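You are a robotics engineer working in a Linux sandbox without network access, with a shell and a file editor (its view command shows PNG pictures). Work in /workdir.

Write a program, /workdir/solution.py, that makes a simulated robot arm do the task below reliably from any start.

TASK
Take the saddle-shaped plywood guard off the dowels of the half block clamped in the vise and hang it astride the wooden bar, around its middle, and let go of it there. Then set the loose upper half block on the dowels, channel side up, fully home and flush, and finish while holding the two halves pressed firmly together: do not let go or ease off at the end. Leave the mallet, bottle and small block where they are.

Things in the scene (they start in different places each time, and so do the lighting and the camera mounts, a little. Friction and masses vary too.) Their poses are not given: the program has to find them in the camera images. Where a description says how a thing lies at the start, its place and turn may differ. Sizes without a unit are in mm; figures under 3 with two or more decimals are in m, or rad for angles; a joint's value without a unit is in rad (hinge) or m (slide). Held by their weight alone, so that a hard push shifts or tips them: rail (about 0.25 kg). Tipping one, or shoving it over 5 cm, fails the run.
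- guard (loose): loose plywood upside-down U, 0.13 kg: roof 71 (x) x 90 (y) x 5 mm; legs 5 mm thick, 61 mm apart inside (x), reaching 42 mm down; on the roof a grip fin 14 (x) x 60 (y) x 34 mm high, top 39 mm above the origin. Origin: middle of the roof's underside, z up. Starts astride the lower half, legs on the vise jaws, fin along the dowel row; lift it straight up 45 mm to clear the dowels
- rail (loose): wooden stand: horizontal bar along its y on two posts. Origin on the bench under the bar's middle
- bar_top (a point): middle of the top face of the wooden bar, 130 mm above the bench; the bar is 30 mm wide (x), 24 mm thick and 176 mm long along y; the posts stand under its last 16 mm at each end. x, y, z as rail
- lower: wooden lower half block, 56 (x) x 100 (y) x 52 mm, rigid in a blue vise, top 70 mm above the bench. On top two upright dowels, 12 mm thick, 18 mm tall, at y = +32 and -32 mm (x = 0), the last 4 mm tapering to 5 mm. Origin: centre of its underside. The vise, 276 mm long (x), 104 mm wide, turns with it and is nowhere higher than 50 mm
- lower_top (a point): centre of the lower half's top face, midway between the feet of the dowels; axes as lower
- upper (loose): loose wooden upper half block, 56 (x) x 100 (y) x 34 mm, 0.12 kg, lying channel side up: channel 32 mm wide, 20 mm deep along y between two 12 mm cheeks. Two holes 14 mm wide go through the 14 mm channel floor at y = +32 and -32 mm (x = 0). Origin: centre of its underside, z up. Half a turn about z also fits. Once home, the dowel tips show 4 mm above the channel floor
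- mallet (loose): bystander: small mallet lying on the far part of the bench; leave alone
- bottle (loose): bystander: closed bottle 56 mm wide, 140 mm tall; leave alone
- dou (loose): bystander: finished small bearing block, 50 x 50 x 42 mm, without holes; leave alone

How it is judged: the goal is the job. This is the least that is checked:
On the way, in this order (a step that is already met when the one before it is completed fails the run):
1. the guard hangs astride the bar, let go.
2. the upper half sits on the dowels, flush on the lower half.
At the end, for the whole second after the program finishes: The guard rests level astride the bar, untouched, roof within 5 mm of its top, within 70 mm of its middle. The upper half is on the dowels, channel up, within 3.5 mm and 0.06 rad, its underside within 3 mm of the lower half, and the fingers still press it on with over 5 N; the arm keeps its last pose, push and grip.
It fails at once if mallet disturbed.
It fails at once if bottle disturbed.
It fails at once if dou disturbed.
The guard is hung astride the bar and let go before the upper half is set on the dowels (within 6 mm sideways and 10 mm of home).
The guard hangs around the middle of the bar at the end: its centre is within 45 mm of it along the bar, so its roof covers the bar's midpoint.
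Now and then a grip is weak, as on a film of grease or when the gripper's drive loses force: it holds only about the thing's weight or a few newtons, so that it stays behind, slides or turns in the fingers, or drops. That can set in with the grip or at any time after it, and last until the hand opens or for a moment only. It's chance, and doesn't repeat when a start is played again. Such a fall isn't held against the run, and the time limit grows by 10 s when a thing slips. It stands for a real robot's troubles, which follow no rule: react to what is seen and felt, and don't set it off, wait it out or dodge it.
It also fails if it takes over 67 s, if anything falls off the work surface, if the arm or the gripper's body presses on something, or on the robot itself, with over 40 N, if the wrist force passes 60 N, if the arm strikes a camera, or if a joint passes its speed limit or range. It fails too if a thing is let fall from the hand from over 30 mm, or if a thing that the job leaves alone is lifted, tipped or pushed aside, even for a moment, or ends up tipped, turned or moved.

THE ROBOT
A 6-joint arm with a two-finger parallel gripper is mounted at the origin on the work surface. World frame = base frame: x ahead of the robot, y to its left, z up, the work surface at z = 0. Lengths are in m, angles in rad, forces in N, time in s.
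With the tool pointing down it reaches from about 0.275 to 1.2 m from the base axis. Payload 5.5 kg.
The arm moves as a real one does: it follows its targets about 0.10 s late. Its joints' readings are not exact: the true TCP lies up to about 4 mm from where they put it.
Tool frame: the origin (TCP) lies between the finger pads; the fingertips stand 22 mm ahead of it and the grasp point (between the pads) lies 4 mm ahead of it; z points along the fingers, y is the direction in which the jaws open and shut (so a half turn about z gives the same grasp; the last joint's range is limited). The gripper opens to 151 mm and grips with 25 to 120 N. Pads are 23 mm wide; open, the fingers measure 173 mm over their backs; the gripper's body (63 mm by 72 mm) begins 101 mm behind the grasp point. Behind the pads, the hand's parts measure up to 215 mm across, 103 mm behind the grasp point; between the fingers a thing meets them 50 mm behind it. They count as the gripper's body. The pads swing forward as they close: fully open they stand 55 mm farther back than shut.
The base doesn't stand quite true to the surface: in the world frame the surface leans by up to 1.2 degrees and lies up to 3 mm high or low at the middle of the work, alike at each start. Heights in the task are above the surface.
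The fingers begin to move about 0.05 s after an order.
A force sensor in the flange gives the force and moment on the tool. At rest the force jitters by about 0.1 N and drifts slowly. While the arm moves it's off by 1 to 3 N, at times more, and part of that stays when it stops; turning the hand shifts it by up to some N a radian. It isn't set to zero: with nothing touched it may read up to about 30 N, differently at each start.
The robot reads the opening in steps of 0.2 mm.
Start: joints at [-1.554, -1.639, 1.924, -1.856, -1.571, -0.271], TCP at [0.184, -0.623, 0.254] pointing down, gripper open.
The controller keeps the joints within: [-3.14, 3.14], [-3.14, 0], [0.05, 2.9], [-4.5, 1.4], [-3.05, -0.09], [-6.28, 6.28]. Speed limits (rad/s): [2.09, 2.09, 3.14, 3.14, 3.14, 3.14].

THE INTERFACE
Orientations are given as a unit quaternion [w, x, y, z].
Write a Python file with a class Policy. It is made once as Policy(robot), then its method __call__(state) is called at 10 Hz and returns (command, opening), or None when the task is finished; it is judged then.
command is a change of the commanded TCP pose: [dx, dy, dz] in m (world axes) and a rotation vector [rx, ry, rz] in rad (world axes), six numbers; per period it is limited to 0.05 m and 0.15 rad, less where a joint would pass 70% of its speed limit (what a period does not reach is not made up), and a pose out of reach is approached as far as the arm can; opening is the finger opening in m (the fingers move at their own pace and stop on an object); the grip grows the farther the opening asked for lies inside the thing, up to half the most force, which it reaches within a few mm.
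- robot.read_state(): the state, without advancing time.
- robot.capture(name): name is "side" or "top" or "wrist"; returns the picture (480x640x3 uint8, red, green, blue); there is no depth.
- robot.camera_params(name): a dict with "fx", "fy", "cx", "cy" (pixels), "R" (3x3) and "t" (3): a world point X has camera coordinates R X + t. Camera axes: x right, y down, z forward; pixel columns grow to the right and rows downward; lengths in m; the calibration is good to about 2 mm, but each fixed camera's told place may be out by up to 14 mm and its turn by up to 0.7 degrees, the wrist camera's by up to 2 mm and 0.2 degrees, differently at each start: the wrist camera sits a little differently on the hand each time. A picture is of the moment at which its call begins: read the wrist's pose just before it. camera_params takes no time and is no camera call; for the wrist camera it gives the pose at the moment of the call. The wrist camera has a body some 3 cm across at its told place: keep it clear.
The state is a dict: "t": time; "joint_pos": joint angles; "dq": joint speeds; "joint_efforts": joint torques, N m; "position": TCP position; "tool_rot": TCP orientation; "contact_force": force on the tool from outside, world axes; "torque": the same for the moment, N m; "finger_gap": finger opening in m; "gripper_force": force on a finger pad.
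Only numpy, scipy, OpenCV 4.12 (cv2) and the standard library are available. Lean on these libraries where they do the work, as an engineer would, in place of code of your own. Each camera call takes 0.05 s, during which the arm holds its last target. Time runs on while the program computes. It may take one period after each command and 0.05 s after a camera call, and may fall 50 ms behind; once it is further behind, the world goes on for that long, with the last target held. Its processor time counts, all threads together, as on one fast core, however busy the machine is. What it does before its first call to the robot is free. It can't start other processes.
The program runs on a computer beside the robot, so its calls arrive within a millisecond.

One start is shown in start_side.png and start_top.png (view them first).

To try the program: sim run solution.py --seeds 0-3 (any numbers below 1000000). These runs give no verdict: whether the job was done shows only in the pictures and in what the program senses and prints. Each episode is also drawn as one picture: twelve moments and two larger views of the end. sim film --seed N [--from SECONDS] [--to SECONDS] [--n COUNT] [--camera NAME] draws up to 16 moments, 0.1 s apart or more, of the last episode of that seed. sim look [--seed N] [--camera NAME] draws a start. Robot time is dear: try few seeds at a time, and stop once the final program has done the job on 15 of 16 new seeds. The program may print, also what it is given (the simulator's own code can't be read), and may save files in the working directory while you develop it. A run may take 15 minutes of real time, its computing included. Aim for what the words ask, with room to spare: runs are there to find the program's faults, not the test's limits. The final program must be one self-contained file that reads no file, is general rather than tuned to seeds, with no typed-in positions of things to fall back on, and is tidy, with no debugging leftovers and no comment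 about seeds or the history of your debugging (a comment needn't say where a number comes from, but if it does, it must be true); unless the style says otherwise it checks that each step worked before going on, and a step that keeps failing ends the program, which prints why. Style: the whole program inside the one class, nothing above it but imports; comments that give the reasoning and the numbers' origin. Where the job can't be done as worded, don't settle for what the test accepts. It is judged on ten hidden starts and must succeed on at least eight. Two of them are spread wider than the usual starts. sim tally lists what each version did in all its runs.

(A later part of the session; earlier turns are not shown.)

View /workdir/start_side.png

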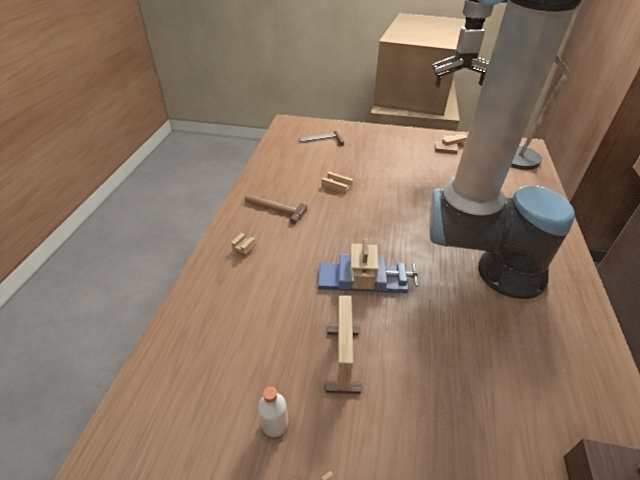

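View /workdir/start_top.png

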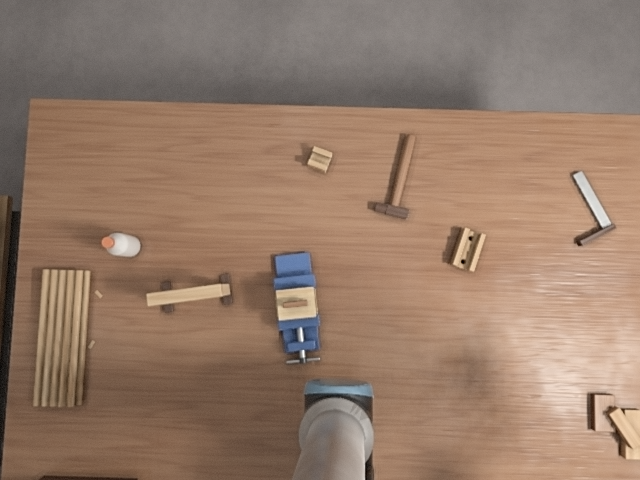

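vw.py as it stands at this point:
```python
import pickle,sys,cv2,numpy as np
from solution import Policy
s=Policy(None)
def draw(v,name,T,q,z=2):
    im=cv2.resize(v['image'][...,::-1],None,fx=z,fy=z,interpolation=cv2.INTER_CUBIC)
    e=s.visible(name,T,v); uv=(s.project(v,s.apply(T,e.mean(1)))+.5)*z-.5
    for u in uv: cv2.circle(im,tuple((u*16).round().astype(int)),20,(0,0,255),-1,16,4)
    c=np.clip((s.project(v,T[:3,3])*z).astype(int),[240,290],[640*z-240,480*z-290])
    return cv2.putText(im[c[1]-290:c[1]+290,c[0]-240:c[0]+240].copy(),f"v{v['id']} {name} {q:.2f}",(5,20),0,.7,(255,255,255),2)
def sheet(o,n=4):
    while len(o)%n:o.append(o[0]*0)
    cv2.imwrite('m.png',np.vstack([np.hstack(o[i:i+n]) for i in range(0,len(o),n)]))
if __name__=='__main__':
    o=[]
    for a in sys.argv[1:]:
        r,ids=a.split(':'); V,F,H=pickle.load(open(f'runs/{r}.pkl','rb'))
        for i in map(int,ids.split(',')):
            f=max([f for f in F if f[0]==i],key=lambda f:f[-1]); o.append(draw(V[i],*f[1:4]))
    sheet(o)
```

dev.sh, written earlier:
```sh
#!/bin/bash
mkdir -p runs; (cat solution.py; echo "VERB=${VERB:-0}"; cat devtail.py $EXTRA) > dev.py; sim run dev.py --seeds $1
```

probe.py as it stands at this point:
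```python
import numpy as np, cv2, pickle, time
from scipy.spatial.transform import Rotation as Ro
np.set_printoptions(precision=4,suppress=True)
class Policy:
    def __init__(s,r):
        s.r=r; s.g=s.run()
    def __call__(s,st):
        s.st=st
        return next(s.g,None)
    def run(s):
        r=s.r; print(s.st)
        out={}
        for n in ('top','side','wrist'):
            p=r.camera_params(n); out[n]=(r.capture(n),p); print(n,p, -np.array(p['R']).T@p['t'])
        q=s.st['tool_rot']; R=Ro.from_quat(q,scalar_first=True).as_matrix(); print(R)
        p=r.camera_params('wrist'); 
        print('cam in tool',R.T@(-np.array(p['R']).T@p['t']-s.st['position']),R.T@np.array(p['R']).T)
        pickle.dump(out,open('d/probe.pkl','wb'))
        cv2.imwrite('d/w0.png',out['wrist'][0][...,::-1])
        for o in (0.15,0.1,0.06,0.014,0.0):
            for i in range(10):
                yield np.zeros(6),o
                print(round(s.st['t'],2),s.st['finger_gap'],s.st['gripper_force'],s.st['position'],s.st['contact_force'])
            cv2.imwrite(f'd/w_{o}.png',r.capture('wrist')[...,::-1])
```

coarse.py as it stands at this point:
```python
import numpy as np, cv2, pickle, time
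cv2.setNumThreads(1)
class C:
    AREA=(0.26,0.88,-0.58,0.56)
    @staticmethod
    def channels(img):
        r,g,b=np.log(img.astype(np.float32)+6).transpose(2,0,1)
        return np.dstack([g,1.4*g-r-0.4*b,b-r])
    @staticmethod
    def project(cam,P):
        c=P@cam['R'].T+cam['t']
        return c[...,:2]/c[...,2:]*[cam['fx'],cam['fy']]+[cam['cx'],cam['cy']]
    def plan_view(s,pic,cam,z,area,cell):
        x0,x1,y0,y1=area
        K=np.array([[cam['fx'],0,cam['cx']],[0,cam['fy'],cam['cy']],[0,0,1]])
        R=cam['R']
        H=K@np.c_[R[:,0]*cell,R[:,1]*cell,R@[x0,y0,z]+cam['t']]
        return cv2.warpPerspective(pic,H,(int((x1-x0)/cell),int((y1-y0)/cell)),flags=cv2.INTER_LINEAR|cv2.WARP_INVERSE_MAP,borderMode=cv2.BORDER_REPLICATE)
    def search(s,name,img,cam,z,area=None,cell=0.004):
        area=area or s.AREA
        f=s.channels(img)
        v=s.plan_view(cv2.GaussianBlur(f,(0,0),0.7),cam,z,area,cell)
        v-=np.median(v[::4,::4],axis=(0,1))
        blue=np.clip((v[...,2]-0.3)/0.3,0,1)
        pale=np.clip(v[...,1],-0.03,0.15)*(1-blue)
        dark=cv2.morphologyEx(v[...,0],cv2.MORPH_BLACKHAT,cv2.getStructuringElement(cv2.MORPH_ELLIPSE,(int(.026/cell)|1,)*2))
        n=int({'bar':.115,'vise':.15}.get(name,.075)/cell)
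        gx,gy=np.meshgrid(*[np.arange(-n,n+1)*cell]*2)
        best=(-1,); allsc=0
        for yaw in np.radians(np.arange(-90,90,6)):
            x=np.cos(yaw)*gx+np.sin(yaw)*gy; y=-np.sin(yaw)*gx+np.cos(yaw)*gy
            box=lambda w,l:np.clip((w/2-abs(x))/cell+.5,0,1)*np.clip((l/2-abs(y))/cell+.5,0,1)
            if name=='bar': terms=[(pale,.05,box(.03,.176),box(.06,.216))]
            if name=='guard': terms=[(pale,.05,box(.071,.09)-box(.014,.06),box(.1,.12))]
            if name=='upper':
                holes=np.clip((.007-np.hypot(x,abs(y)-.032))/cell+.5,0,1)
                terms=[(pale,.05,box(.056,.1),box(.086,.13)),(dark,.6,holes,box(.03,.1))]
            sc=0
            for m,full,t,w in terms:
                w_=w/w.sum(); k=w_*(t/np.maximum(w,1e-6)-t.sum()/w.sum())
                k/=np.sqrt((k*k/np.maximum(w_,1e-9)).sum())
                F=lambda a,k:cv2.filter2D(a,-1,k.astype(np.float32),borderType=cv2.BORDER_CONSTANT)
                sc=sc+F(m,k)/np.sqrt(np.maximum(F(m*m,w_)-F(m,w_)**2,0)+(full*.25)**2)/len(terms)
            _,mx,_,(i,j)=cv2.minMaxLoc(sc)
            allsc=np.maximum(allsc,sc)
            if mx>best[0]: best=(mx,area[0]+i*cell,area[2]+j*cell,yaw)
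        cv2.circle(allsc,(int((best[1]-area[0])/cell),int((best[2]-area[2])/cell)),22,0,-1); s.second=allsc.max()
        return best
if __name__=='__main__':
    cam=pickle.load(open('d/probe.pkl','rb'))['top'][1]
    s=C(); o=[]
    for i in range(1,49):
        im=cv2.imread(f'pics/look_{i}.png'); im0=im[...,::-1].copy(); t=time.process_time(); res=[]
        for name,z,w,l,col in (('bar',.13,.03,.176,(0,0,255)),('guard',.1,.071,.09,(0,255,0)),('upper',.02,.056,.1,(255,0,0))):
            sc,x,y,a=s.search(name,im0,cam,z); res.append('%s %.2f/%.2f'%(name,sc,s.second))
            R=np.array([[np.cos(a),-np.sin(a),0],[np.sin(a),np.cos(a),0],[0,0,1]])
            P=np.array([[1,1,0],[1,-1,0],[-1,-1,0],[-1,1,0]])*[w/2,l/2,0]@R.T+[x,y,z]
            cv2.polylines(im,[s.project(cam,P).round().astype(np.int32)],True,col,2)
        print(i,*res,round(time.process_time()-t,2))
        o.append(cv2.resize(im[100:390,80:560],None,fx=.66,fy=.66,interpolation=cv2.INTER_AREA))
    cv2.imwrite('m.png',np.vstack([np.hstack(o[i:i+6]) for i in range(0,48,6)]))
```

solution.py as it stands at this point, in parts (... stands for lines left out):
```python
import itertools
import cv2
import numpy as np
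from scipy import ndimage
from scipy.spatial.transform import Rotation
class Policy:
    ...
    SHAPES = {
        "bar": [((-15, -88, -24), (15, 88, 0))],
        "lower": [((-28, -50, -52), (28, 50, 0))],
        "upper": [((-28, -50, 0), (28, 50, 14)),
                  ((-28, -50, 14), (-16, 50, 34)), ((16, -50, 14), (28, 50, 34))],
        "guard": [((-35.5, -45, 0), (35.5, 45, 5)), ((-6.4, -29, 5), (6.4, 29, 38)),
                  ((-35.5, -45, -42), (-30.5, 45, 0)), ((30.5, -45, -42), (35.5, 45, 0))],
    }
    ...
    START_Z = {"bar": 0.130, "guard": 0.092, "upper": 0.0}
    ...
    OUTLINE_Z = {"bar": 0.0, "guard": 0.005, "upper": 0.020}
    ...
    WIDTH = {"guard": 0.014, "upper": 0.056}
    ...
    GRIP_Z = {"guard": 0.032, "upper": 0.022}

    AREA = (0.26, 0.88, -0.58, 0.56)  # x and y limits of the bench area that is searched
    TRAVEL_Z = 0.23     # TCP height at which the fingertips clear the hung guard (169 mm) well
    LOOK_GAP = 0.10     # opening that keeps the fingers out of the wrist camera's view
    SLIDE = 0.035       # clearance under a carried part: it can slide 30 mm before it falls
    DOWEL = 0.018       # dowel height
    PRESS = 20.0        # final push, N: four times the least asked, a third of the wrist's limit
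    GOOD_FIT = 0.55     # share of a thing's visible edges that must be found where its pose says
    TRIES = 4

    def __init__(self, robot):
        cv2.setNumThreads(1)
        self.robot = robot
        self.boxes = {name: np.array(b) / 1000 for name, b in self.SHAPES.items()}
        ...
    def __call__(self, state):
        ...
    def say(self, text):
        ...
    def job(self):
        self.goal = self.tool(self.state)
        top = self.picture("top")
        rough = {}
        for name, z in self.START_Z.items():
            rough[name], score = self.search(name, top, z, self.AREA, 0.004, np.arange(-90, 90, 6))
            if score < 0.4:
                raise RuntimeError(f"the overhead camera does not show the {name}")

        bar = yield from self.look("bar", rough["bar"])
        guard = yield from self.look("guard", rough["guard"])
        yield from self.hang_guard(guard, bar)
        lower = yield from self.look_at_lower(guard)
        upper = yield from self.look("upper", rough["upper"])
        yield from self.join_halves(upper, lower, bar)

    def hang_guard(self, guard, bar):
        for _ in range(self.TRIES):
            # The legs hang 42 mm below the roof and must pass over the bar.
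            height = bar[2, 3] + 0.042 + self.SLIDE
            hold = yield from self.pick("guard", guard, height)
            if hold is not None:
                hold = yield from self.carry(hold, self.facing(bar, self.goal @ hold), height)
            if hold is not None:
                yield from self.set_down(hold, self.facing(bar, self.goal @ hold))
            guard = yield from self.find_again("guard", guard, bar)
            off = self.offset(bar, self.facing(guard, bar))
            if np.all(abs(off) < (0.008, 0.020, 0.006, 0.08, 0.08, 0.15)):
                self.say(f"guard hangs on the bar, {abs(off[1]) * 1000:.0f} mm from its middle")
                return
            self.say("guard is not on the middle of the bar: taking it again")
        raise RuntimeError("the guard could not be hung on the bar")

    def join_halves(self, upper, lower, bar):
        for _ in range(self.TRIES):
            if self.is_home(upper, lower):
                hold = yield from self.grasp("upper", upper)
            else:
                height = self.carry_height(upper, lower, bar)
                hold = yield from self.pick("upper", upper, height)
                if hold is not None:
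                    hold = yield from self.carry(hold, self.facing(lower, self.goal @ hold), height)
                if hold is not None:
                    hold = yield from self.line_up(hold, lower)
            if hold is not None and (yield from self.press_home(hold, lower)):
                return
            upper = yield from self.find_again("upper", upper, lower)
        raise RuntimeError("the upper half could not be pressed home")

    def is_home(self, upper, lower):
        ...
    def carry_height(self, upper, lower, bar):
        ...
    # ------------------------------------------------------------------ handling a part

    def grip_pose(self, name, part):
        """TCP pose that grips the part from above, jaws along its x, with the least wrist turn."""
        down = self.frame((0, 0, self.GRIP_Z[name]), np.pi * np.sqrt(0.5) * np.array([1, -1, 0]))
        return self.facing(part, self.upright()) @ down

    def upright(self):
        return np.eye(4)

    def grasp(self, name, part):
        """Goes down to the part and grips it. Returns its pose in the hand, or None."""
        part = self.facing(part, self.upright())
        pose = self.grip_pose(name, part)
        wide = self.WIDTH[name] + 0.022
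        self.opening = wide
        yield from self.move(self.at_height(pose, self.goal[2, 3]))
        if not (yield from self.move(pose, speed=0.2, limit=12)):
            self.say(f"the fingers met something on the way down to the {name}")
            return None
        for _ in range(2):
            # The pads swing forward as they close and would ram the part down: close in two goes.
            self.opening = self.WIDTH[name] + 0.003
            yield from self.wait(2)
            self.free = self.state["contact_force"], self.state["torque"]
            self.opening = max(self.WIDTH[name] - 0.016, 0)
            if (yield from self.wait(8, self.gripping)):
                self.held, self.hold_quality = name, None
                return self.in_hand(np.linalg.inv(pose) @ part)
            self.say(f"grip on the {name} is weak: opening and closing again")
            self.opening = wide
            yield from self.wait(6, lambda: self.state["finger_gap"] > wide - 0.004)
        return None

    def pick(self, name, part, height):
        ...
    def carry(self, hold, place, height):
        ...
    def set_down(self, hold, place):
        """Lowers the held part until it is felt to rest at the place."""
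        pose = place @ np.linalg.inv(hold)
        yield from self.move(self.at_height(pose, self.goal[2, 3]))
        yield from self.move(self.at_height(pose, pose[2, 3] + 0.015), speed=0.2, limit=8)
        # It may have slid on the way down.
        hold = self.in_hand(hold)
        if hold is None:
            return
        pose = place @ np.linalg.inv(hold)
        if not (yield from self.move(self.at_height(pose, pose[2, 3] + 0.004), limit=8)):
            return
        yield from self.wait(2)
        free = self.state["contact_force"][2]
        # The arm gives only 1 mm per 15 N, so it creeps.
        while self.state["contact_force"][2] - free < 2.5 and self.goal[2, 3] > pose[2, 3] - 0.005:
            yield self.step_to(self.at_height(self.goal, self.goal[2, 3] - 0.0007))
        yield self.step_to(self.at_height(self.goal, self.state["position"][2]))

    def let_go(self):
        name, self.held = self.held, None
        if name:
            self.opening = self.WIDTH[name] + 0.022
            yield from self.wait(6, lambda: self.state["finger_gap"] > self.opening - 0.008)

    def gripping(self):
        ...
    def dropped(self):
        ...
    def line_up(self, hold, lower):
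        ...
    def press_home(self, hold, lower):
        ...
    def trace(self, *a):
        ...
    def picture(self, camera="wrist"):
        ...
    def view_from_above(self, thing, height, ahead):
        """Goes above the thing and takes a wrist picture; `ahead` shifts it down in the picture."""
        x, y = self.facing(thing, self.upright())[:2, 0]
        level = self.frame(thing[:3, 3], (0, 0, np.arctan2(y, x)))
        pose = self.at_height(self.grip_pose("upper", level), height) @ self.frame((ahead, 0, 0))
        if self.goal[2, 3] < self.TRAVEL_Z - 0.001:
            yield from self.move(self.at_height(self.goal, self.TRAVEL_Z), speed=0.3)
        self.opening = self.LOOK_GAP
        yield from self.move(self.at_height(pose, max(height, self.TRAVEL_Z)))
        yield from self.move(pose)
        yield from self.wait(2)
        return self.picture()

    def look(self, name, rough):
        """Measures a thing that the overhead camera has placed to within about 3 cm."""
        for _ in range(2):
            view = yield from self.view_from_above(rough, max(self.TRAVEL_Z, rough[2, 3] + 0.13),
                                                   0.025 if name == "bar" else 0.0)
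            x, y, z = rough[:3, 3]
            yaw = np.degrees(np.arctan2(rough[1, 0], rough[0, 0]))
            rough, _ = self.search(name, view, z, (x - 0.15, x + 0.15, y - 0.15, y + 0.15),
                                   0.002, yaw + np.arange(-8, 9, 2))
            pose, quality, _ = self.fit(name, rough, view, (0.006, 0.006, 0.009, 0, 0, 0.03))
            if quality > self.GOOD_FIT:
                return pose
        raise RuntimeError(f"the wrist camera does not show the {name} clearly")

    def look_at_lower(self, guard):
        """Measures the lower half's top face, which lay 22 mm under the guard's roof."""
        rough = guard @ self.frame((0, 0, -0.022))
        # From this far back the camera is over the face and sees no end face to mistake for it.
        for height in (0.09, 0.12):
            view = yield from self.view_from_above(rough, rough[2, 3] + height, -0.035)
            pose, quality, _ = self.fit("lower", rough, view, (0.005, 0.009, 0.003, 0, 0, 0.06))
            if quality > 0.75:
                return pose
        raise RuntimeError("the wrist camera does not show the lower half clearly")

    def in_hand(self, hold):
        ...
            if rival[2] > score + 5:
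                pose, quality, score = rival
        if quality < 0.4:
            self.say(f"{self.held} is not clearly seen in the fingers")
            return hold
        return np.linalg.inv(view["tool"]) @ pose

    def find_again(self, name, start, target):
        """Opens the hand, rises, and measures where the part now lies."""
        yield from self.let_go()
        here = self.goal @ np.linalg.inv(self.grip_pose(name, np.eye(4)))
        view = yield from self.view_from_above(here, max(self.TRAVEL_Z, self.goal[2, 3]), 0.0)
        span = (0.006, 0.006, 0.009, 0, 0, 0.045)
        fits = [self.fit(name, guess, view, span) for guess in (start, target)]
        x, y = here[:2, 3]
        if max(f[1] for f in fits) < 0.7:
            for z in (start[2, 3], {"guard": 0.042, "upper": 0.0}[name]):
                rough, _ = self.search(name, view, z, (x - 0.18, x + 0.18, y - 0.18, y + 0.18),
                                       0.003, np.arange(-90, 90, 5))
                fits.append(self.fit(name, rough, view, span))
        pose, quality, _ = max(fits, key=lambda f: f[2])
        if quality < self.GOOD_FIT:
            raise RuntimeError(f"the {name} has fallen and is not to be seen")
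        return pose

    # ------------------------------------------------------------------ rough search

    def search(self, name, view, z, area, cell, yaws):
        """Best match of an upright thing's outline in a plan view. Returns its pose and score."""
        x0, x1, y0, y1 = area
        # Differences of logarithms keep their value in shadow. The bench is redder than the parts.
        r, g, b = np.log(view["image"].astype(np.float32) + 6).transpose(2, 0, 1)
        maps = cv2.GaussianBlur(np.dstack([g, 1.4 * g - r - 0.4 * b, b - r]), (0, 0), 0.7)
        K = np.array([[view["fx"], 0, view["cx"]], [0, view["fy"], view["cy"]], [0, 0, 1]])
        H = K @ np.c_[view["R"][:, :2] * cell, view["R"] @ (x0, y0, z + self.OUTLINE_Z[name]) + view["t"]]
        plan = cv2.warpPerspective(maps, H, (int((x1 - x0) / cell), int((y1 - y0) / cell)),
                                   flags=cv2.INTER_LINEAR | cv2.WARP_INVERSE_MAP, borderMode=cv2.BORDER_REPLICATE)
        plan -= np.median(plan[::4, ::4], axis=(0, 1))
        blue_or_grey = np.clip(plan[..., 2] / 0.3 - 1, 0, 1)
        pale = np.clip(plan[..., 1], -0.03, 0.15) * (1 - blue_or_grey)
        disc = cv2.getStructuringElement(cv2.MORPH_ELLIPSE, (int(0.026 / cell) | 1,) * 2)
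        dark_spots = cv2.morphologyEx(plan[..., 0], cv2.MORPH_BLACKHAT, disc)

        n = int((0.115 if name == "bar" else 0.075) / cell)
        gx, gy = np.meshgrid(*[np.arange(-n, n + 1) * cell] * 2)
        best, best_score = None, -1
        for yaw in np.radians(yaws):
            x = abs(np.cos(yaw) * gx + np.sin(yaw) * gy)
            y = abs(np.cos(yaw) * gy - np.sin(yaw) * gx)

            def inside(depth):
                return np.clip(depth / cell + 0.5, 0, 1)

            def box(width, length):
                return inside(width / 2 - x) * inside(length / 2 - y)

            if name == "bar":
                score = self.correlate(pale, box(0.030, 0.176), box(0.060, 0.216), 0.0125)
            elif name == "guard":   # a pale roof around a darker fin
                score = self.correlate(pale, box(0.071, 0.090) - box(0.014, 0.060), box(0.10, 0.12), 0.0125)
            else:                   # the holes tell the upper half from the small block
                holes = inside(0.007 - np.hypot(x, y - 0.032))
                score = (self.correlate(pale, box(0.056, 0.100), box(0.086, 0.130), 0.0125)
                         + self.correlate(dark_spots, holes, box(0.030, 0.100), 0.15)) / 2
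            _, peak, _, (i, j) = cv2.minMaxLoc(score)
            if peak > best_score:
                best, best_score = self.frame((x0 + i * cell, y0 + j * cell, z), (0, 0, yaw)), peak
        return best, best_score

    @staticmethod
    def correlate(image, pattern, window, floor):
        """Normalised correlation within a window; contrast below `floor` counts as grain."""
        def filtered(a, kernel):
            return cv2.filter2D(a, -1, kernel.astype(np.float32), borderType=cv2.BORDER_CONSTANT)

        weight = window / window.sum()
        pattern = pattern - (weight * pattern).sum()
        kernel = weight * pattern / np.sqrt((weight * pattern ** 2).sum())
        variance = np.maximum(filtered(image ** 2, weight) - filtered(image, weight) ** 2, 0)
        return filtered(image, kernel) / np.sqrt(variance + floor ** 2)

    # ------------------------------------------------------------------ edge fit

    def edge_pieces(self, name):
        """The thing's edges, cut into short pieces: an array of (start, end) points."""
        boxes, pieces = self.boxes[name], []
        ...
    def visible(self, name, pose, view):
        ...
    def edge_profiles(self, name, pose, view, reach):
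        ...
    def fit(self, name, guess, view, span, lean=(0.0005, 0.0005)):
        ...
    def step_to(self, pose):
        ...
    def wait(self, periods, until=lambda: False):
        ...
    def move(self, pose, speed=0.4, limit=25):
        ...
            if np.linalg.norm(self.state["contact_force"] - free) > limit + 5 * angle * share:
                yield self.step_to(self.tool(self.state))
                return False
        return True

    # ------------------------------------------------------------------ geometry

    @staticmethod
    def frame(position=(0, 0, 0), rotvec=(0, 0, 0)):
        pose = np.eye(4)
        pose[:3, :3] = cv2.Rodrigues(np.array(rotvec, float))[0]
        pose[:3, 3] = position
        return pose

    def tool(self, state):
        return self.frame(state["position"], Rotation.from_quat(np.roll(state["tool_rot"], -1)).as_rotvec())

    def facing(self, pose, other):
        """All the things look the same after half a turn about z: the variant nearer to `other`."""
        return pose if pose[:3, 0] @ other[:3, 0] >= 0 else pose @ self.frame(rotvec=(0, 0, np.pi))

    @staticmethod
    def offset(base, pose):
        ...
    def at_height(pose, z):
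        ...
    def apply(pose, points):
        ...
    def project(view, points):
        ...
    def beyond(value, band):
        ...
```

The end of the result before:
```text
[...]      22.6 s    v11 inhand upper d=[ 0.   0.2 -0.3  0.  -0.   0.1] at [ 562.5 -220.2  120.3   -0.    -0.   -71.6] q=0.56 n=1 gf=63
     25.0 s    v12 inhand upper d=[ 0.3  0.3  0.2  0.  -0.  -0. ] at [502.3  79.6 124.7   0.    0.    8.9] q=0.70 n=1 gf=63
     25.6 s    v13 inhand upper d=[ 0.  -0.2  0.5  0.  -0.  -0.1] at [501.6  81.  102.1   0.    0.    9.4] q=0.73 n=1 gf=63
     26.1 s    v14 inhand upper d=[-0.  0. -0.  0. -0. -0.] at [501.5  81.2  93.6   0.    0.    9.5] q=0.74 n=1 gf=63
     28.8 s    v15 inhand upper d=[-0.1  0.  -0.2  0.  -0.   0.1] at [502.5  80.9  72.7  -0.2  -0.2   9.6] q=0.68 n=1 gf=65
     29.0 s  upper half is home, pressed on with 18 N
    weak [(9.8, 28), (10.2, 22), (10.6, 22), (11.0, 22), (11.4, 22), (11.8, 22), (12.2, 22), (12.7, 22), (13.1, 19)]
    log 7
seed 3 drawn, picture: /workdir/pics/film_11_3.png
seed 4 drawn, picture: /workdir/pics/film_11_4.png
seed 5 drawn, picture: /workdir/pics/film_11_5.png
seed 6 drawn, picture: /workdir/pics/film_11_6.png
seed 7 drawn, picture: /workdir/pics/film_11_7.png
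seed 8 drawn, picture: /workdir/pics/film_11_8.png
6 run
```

```bash
cd /workdir; python3 - <<'E'
s=open('solution.py').read()
def rep(a,b):
    global s
    assert s.count(a)>=1,a
    s=s.replace(a,b)
a=s.index("    def look(self"); b=s.index("    def look_at_lower")
s=s[:a]+'''    def look(self, name, rough):
        """Measures a standing thing that is known to within about 3 cm."""
        # The bar only just fits in the picture, and its height is right only when the camera is
        # over its end and sees no end face: the first look at it just centres the second.
        for attempt in range(3):
            centring = name == "bar" and attempt == 0
            view = yield from self.view_from_above(rough, max(self.TRAVEL_Z, rough[2, 3] + 0.13),
                                                   0.025 if centring else -0.003)
            rough, _ = self.search(name, view, rough[2, 3], self.around(rough, 0.15), 0.002,
                                   self.yaw(rough) + np.radians(np.arange(-8, 9, 2)))
            pose, quality, _ = self.fit(name, rough, view, (0.006, 0.006, 0.009, 0, 0, 0.03))
            if quality > self.GOOD_FIT and not centring:
                return pose
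        raise RuntimeError(f"the wrist camera does not show the {name} clearly")

'''+s[b:]
a=s.index("    def find_again"); b=s.index("    # ------------------------------------------------------------------ rough search")
s=s[:a]+'''    def find_again(self, name, places):
        """Opens the hand, rises, and measures where the part now lies: at one of `places`, or
        wherever it has fallen."""
        here = self.goal @ np.linalg.inv(self.grip_pose(name, np.eye(4)))
        yield from self.let_go()
        view = yield from self.view_from_above(here, max(self.TRAVEL_Z, self.goal[2, 3]), 0.0)
        fits = [self.fit(name, guess, view, (0.006, 0.006, 0.009, 0, 0, 0.045)) for guess in places]
        pose, quality, _ = max(fits, key=lambda f: f[2])
        if quality > self.GOOD_FIT + 0.1:
            return pose

        # Its origin is this high when it stands on the bench, on the vise's jaws or on the dowels.
        levels = {"guard": (0.042, 0.092, 0.130), "upper": (0.0, 0.050, 0.085)}[name]
        for height in (0.33, self.TRAVEL_Z, self.TRAVEL_Z + 0.03):
            view = yield from self.view_from_above(here, height, 0.0)
            fits = [self.fit(name, guess, view, (0.006, 0.006, 0.009, 0, 0, 0.045)) for guess in places]
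            for z in levels:
                rough, _ = self.search(name, view, z, self.around(here, 0.19), 0.003, np.radians(np.arange(-90, 90, 6)))
                fits.append(self.fit(name, rough, view, (0.006, 0.010, 0.021, 0, 0, 0.045)))
            here, quality, score = max(fits, key=lambda f: f[2])
            if height > 0.3:
                continue    # the wide view only says where to look closely
            # It may have come to rest askew; a lean must explain clearly more edges to be believed.
            for lean in itertools.product((0, -0.2, 0.2), (0, -0.2, 0.2)):
                rival = self.fit(name, here @ self.frame(rotvec=(*lean, 0)), view,
                                 (0.005, 0.005, 0.009, 0.05, 0.05, 0.03), (0.1, 0.1))
                if rival[2] > score + 12:
                    fits.append(rival)
            pose, quality, _ = max(fits, key=lambda f: f[2])
            if quality > self.GOOD_FIT:
                return pose
        raise RuntimeError(f"the {name} is not to be seen lying right side up")

'''+s[b:]
rep('self.find_again("guard", guard, bar)','self.find_again("guard", (guard, bar))')
rep('self.find_again("upper", upper, lower)','self.find_again("upper", (upper, lower))')
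rep("np.arange(-90, 90, 6))\n            if score","np.radians(np.arange(-90, 90, 6)))\n            if score")
rep("for yaw in np.radians(yaws):","for yaw in yaws:")
rep("""        x, y = self.facing(thing, self.upright())[:2, 0]
        level = self.frame(thing[:3, 3], (0, 0, np.arctan2(y, x)))
""","""        level = self.frame(thing[:3, 3], (0, 0, self.yaw(thing)))
""")
rep("    def upright(self):\n        return np.eye(4)\n\n","")
rep("self.upright()","np.eye(4)")
rep("    @staticmethod\n    def at_height",'''    @staticmethod
    def yaw(pose):
        return np.arctan2(pose[1, 0], pose[0, 0])

    @staticmethod
    def around(pose, reach):
        x, y = pose[:2, 3]
        return x - reach, x + reach, y - reach, y + reach

    @staticmethod
    def at_height''')
rep("(0.008, 0.020, 0.006, 0.08, 0.08, 0.15)","(0.008, 0.020, 0.010, 0.08, 0.08, 0.15)")
rep("GOOD_FIT = 0.55 ","GOOD_FIT = 0.5  ")
rep("self.WIDTH[name] + 0.022","self.WIDTH[name] + 0.016")
rep("self.opening - 0.008","self.opening - 0.004")
rep("pose[2, 3] + 0.004), limit=8","pose[2, 3] + 0.005), limit=8")
rep("pose[2, 3] - 0.005:","pose[2, 3] - 0.007:")
rep("""        yield from self.move(self.at_height(pose, self.goal[2, 3]))
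        if not (yield from self.move(pose, speed=0.2, limit=12)):""","""        # Along the fingers, in case the part leans.
        back = (self.goal[2, 3] - pose[2, 3]) / -pose[2, 2]
        yield from self.move(pose @ self.frame((0, 0, -back)))
        if not (yield from self.move(pose, speed=0.2, limit=12)):""")
open('solution.py','w').write(s)
E
for s in $(seq 49 90); do sim look --seed $s --camera top >/dev/null; done
cat > t4.py <<'E'
from vw import *
cam=pickle.load(open('d/probe.pkl','rb'))['top'][1]
def dist(T,P,hx,hy):
    q=abs(s.apply(np.linalg.inv(T),P))[:,:2]-[hx,hy]; return np.linalg.norm(np.maximum(q,0),axis=1).min()*1000
R=[]
for i in range(1,91):
    v=dict(cam,image=cv2.imread(f'pics/look_{i}.png')[...,::-1])
    r={n:s.search(n,v,z,s.AREA,.004,np.radians(np.arange(-90,90,6))) for n,z in s.START_Z.items()}
    u,b,g=r['upper'][0],r['bar'][0],r['guard'][0]
    P=s.apply(u,np.array([(x,y,0) for x in np.linspace(-.068,.068,9) for y in (-.018,.018)]))
    R.append((i,dist(b,P,.036,.045),dist(b,P,.015,.088),dist(g,P,.028,.05),dist(g,P,.138,.052),u[1,3]*1000,*[100*x[1] for x in r.values()]))
R=np.array(R).round().astype(int)
for k in range(1,9): print(k,[(int(a[0]),int(a[k])) for a in R[np.argsort(R[:,k]*(-1 if k==5 else 1))[:6]]])
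E
python3 t4.py
```

```text
1 [(41, 45), (1, 47), (79, 73), (70, 75), (26, 80), (55, 83)]
2 [(1, 14), (41, 29), (79, 32), (60, 52), (55, 56), (70, 57)]
3 [(14, 0), (77, 33), (64, 51), (87, 67), (15, 71), (29, 72)]
4 [(14, 0), (15, 10), (77, 27), (64, 34), (29, 39), (50, 61)]
5 [(2, 364), (46, 356), (66, 348), (39, 336), (59, 336), (63, 316)]
6 [(56, 75), (8, 76), (29, 76), (25, 77), (12, 82), (9, 83)]
7 [(7, 76), (31, 76), (13, 79), (82, 79), (22, 80), (5, 80)]
8 [(20, 55), (11, 57), (8, 59), (21, 64), (57, 64), (81, 64)]
```

```bash
cd /workdir; ./dev.sh 14,41,15 | grep -v "inhand guard"
```

```text
seed 14: ran (38.73 s, 0.78 s of it while the program computed)
  peaks (forces smoothed over 0.04 s; joint_speed as a share of its limit): {'wrist_N': 18.32, 'joint_speed': 0.46}
  printed:
      5.1 s    v1 bar [601.7 326.9 137.9   0.    0.    7.1] q=0.88
      5.7 s    v2 bar [600.9 330.4 131.7   0.    0.    7. ] q=0.94
      8.0 s    v3 guard [ 500.  -208.5   92.7    0.    -0.    12.5] q=0.90
     15.7 s    v8 guard [600.7 330.1 134.1   0.   -0.    7. ] q=0.79
     15.7 s  guard hangs on the bar, 0 mm from its middle
     18.6 s    v9 lower [ 500.2 -208.5   70.2    0.    -0.    11.7] q=1.00
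     22.4 s    v10 upper [482.5 -90.3   1.8   0.   -0.  -90.2] q=0.80
     29.4 s    v11 inhand upper d=[-1.1  3.1 -2.6 -0.  -0.   0.2] at [479.6 -91.6  -0.6  -0.   -0.   90.1] q=0.75 n=1 gf=63
     30.5 s    v12 inhand upper d=[ 0.  -0.1  0.2 -0.  -0.  -0.1] at [479.8 -91.5 119.5  -0.   -0.   90. ] q=0.67 n=1 gf=63
     32.7 s    v13 inhand upper d=[ 0.   0.2 -0.6 -0.  -0.  -0.2] at [ 500.  -207.4  122.6    0.     0.    12.1] q=0.76 n=1 gf=63
     33.4 s    v14 inhand upper d=[-0.   0.1  0.  -0.  -0.   0.1] at [ 500.  -208.4  100.2    0.     0.    11.8] q=0.71 n=1 gf=63
     33.8 s    v15 inhand upper d=[ 0.1 -0.  -0.  -0.  -0.  -0.1] at [ 500.1 -208.4   92.2    0.     0.    11.6] q=0.72 n=1 gf=63
     37.3 s    v16 inhand upper d=[-0.1 -0.1  0.2 -0.  -0.   0.1] at [ 500.2 -208.6   68.9    0.6   -0.1   11.8] q=0.63 n=11 gf=65
     37.4 s  upper half is home, pressed on with 18 N
    weak []
    log 9
seed 41: ran (30.14 s, 0.59 s of it while the program computed)
  peaks (forces smoothed over 0.04 s; joint_speed as a share of its limit): {'wrist_N': 17.93, 'joint_speed': 0.38}
  printed:
      3.4 s    v1 bar [525.1 -48.3 133.    0.    0.    3.1] q=0.88
      3.9 s    v2 bar [525.1 -46.9 130.7   0.   -0.    3.1] q=1.00
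      5.7 s    v3 guard [411.3 293.   97.3   0.   -0.   11.9] q=0.88
     12.5 s    v8 guard [524.4 -47.  132.6   0.   -0.    3.2] q=0.81
     12.5 s  guard hangs on the bar, 0 mm from its middle
     15.0 s    v9 lower [411.5 292.6  73.8   0.   -0.   10.8] q=1.00
     18.0 s    v10 upper [ 608.7 -190.     2.3    0.    -0.   -42.5] q=0.83
     20.4 s    v11 inhand upper d=[-0.2 -0.2 -1.   0.  -0.  -0.1] at [ 608.6 -190.1    1.6   -0.    -0.   -42.6] q=0.62 n=1 gf=63
     22.1 s    v12 inhand upper d=[-0.  -0.2  0.8  0.  -0.   0.6] at [ 608.4 -190.2  202.9   -0.    -0.   -42.1] q=0.66 n=1 gf=63
     24.2 s    v13 inhand upper d=[-0.   0.   0.   0.  -0.  -0.5] at [412.9 288.9 204.6   0.    0.    9.8] q=0.74 n=1 gf=63
     25.3 s    v14 inhand upper d=[ 0.   0.   0.   0.  -0.  -0.1] at [411.3 292.6 103.8  -0.    0.   10.7] q=0.78 n=1 gf=63
     25.7 s    v15 inhand upper d=[ 0. -0.  0.  0. -0.  0.] at [411.4 292.5  95.8  -0.    0.   10.8] q=0.75 n=1 gf=63
     28.7 s    v16 inhand upper d=[-0.1  0.2 -0.7  0.  -0.  -0. ] at [412.2 293.   73.9  -0.1  -0.2  10.7] q=0.72 n=1 gf=65
     28.8 s  upper half is home, pressed on with 19 N
    weak []
    log 8
seed 15: ran (51.66 s, 5.06 s of it while the program computed)
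  peaks (forces smoothed over 0.04 s; joint_speed as a share of its limit): {'wrist_N': 30.26, 'joint_speed': 0.51}
  printed:
      5.0 s    v1 bar [412.7 256.6 137.8   0.   -0.   -5.6] q=0.75
      5.6 s    v2 bar [413.1 260.6 131.    0.    0.   -5.7] q=0.75
      7.1 s    v3 guard [466.5 -45.   94.6   0.   -0.  -16.2] q=0.83
     15.3 s    v9 guard [364.  234.3  44.9  -0.   -0.  -35.5] q=0.84
     15.3 s    v9 guard [364.1 234.3  45.3  -0.   -0.  -35.5] q=0.83
     15.3 s    v9 guard [363.1 221.5 123.8  -0.    0.  -35.6] q=0.44
     17.0 s    v10 guard [364.4 232.6  45.1   0.   -0.  -35.4] q=0.79
     17.0 s    v10 guard [361.8 231.7  65.2   0.   -0.  -35.5] q=0.59
     17.0 s    v10 guard [361.1 225.4 113.6   0.    0.  -34.6] q=0.35
     17.0 s    v10 guard [364.5 233.   43.2   1.1  -2.7 -35.7] q=0.90
     17.0 s    v10 guard [364.5 232.9  43.4   0.7  -3.1 -35.8] q=0.90
     17.0 s    v10 guard [364.3 233.1  43.5   5.2   2.7 -35.3] q=0.76
     17.0 s    v10 guard [364.5 232.9  43.7   0.4  -2.3 -35.7] q=0.89
     17.0 s    v10 guard [364.1 231.9  47.2  -6.3  -5.2 -35.9] q=0.56
     17.0 s    v10 guard [364.3 233.1  43.4   4.7   2.9 -35.4] q=0.75
     17.0 s    v10 guard [364.7 233.4  41.    4.9  -2.2 -35.3] q=0.88
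     17.0 s    v10 guard [364.8 233.3  41.1   3.1  -4.7 -35.5] q=0.85
     17.0 s    v10 guard [364.4 233.2  43.5   8.1   2.9 -35.4] q=0.69
     17.0 s  guard is not on the middle of the bar: taking it again
     27.0 s    v16 guard [425.9 243.9  46.8   0.   -0.  -11.2] q=0.82
     27.0 s    v16 guard [424.5 243.1  65.5   0.    0.  -11.1] q=0.62
     27.0 s    v16 guard [431.3 238.6 119.3   0.   -0.  -11.2] q=0.51
     28.4 s    v17 guard [426.  243.5  46.4   0.   -0.  -11.2] q=0.80
     28.4 s    v17 guard [424.2 241.4  66.    0.   -0.  -11.2] q=0.61
     28.4 s    v17 guard [420.5 236.8 112.8   0.    0.  -11.3] q=0.42
     28.4 s    v17 guard [426.1 243.8  44.6   1.8  -2.  -11.3] q=0.89
     28.4 s    v17 guard [426.3 243.3  47.4   0.3  -6.6 -11.5] q=0.64
     28.4 s    v17 guard [426.  243.9  44.3   3.3   3.9 -11.1] q=0.74
     28.4 s    v17 guard [426.1 243.7  45.3   1.   -1.8 -11.3] q=0.91
     28.4 s    v17 guard [426.2 243.   48.2  -2.1  -6.2 -11.6] q=0.64
     28.4 s    v17 guard [426.  243.9  44.5   2.8   4.  -11.1] q=0.72
     28.4 s    v17 guard [426.3 244.4  41.6   5.9  -3.  -11.2] q=0.85
     28.4 s    v17 guard [425.  245.2  39.    6.8  -7.5 -11.1] q=0.76
     28.4 s    v17 guard [426.  244.1  44.7   7.    6.  -11.2] q=0.69
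     28.4 s  guard is not on the middle of the bar: taking it again
     37.7 s    v23 guard [393.7 247.   46.5   0.   -0.  -27.4] q=0.78
     37.7 s    v23 guard [394.9 245.1  94.1   0.    0.  -27.5] q=0.51
     37.7 s    v23 guard [393.2 246.   94.1   0.    0.  -27.3] q=0.65
     39.1 s    v24 guard [393.9 246.   45.9   0.   -0.  -27.5] q=0.82
     39.1 s    v24 guard [391.6 244.5  66.5   0.   -0.  -27.6] q=0.54
     39.1 s    v24 guard [385.8 240.5 121.6   0.    0.  -27.5] q=0.43
     39.1 s    v24 guard [394.2 246.3  44.1   1.4  -2.3 -27.6] q=0.88
     39.1 s    v24 guard [394.3 246.   45.9  -0.6  -6.8 -27.9] q=0.75
     39.1 s    v24 guard [394.  246.3  45.    5.7   5.  -27.5] q=0.74
     39.1 s    v24 guard [394.1 246.2  44.4   1.1  -2.1 -27.6] q=0.89
     39.1 s    v24 guard [392.9 243.2  57.  -13.   -5.4 -27.9] q=0.48
     39.1 s    v24 guard [394.  246.4  44.2   4.3   3.  -27.4] q=0.78
     39.1 s    v24 guard [394.4 246.8  41.5   4.7  -4.2 -27.4] q=0.90
     39.1 s    v24 guard [394.2 246.8  41.7   3.9  -6.6 -27.9] q=0.74
     39.1 s    v24 guard [394.1 246.6  44.    8.2   3.9 -27.4] q=0.75
     39.1 s  guard is not on the middle of the bar: taking it again
     48.6 s    v30 guard [440.2 266.1  47.    0.   -0.   10.2] q=0.81
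     48.6 s    v30 guard [440.5 264.2  67.1   0.   -0.   10.2] q=0.63
     48.6 s    v30 guard [440.9 257.5 139.    0.   -0.   10.2] q=0.49
     49.8 s    v31 guard [439.5 266.9  45.7   0.   -0.   10.3] q=0.89
     49.8 s    v31 guard [438.7 264.2  65.6   0.    0.   10.2] q=0.59
     49.8 s    v31 guard [437.6 260.2  98.2   0.    0.   10. ] q=0.53
     49.8 s    v31 guard [439.6 267.   45.2   1.1  -1.6  10.1] q=0.91
     49.8 s    v31 guard [439.9 266.7  47.2   1.8  -5.8  10. ] q=0.70
     49.8 s    v31 guard [439.4 267.   45.7   1.1   7.5  10.3] q=0.72
     49.8 s    v31 guard [439.6 267.   45.5   0.6  -1.5  10.1] q=0.88
     49.8 s    v31 guard [439.9 266.7  46.8   1.2  -4.9  10. ] q=0.71
     49.8 s    v31 guard [439.5 266.8  45.8  -1.2   5.9  10.4] q=0.67
     49.8 s    v31 guard [439.6 268.1  39.6   8.2  -0.9  10.2] q=0.83
     49.8 s    v31 guard [437.9 268.1  38.7   9.4  -4.6  10.3] q=0.78
     49.8 s    v31 guard [439.3 267.4  44.1   3.9   8.2  10.3] q=0.74
     49.8 s  guard is not on the middle of the bar: taking it again
     49.8 s  stopped: the guard could not be hung on the bar
    weak []
    log 10
seed 14 drawn, picture: /workdir/pics/film_14_14.png
seed 15 drawn, picture: /workdir/pics/film_14_15.png
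seed 41 drawn, picture: /workdir/pics/film_14_41.png
3 run
```

```bash
cd /workdir; python3 - <<'E'
import pickle,numpy as np,cv2
np.set_printoptions(precision=1,suppress=True)
V,F,H=pickle.load(open('runs/10.pkl','rb'))
f0=H[0][0]['contact_force']
for st,o,h in H:
    if 10.5<st['t']<13: print(round(st['t'],2),st['position']*1000,st['contact_force']-f0,round(st['finger_gap']*1000,1),round(st['gripper_force']),o)
cv2.imwrite('m.png',np.vstack([np.hstack([V[i]['image'][...,::-1] for i in r]) for r in ((2,6,7),(8,9,13))]))
E
```

View /workdir/m.png

View /workdir/pics/film_14_15.png

```text
10.56 [411.4 253.  145.3] [ 0.1  0.9 -0.7] 10.6 63 0
10.66 [410.  258.9 146.5] [-0.   0.2 -2.5] 10.6 63 0
10.76 [409.6 260.1 152.6] [ 0.7 -0.9 -2.9] 10.6 63 0
10.86 [409.8 260.4 164. ] [ 0.8 -0.9 -2.4] 10.6 63 0
10.96 [410.1 260.5 174.8] [ 0.1 -0.3 -0.6] 10.6 63 0
11.11 [410.3 260.5 179.6] [-0.1 -0.3 -0.3] 10.6 63 0
11.21 [410.1 260.5 175.8] [ 0.4  0.  -0. ] 10.6 63 0
11.31 [409.8 260.4 172.2] [ 0.3 -0.7 -1.1] 10.6 63 0
11.41 [409.9 260.4 171.4] [ 0.4 -0.8 -1.2] 10.6 63 0
11.51 [409.9 260.4 171.2] [ 0.6 -1.1 -0.5] 10.6 63 0
11.61 [410.  260.4 170.6] [ 0.5 -0.5 -0.5] 10.6 63 0
11.71 [409.9 260.4 169.9] [ 0.3 -0.5 -0.9] 10.6 63 0
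11.81 [409.9 260.4 169.2] [ 0.5 -0.9 -1. ] 10.6 63 0
11.91 [409.9 260.4 168.5] [ 0.4 -0.7 -0.6] 10.6 63 0
12.01 [409.9 260.4 167.8] [ 0.4 -0.7 -0.5] 10.6 63 0
12.11 [409.9 260.4 167.1] [-0.1 -1.1 -0.6] 10.6 63 0
12.21 [409.9 260.4 166.4] [ 0.2 -1.5 -0.4] 10.6 63 0
12.31 [409.9 260.4 165.7] [-0.  -1.5 -0.3] 10.6 63 0
12.41 [409.9 260.4 165. ] [ 0.5 -1.3 -0.2] 10.6 63 0
12.51 [409.9 260.4 164.3] [ 0.  -1.2 -0.4] 10.6 63 0
12.61 [409.9 260.4 163.6] [ 0.1 -1.  -0.5] 10.6 63 0
12.71 [409.9 260.4 162.9] [ 0.6 -1.2 -0.7] 10.6 63 0
12.81 [409.9 260.4 162.2] [ 0.4 -1.  -0.9] 10.6 63 0
12.91 [409.9 260.4 161.5] [ 0.5 -1.1 -0.9] 10.6 63 0
```

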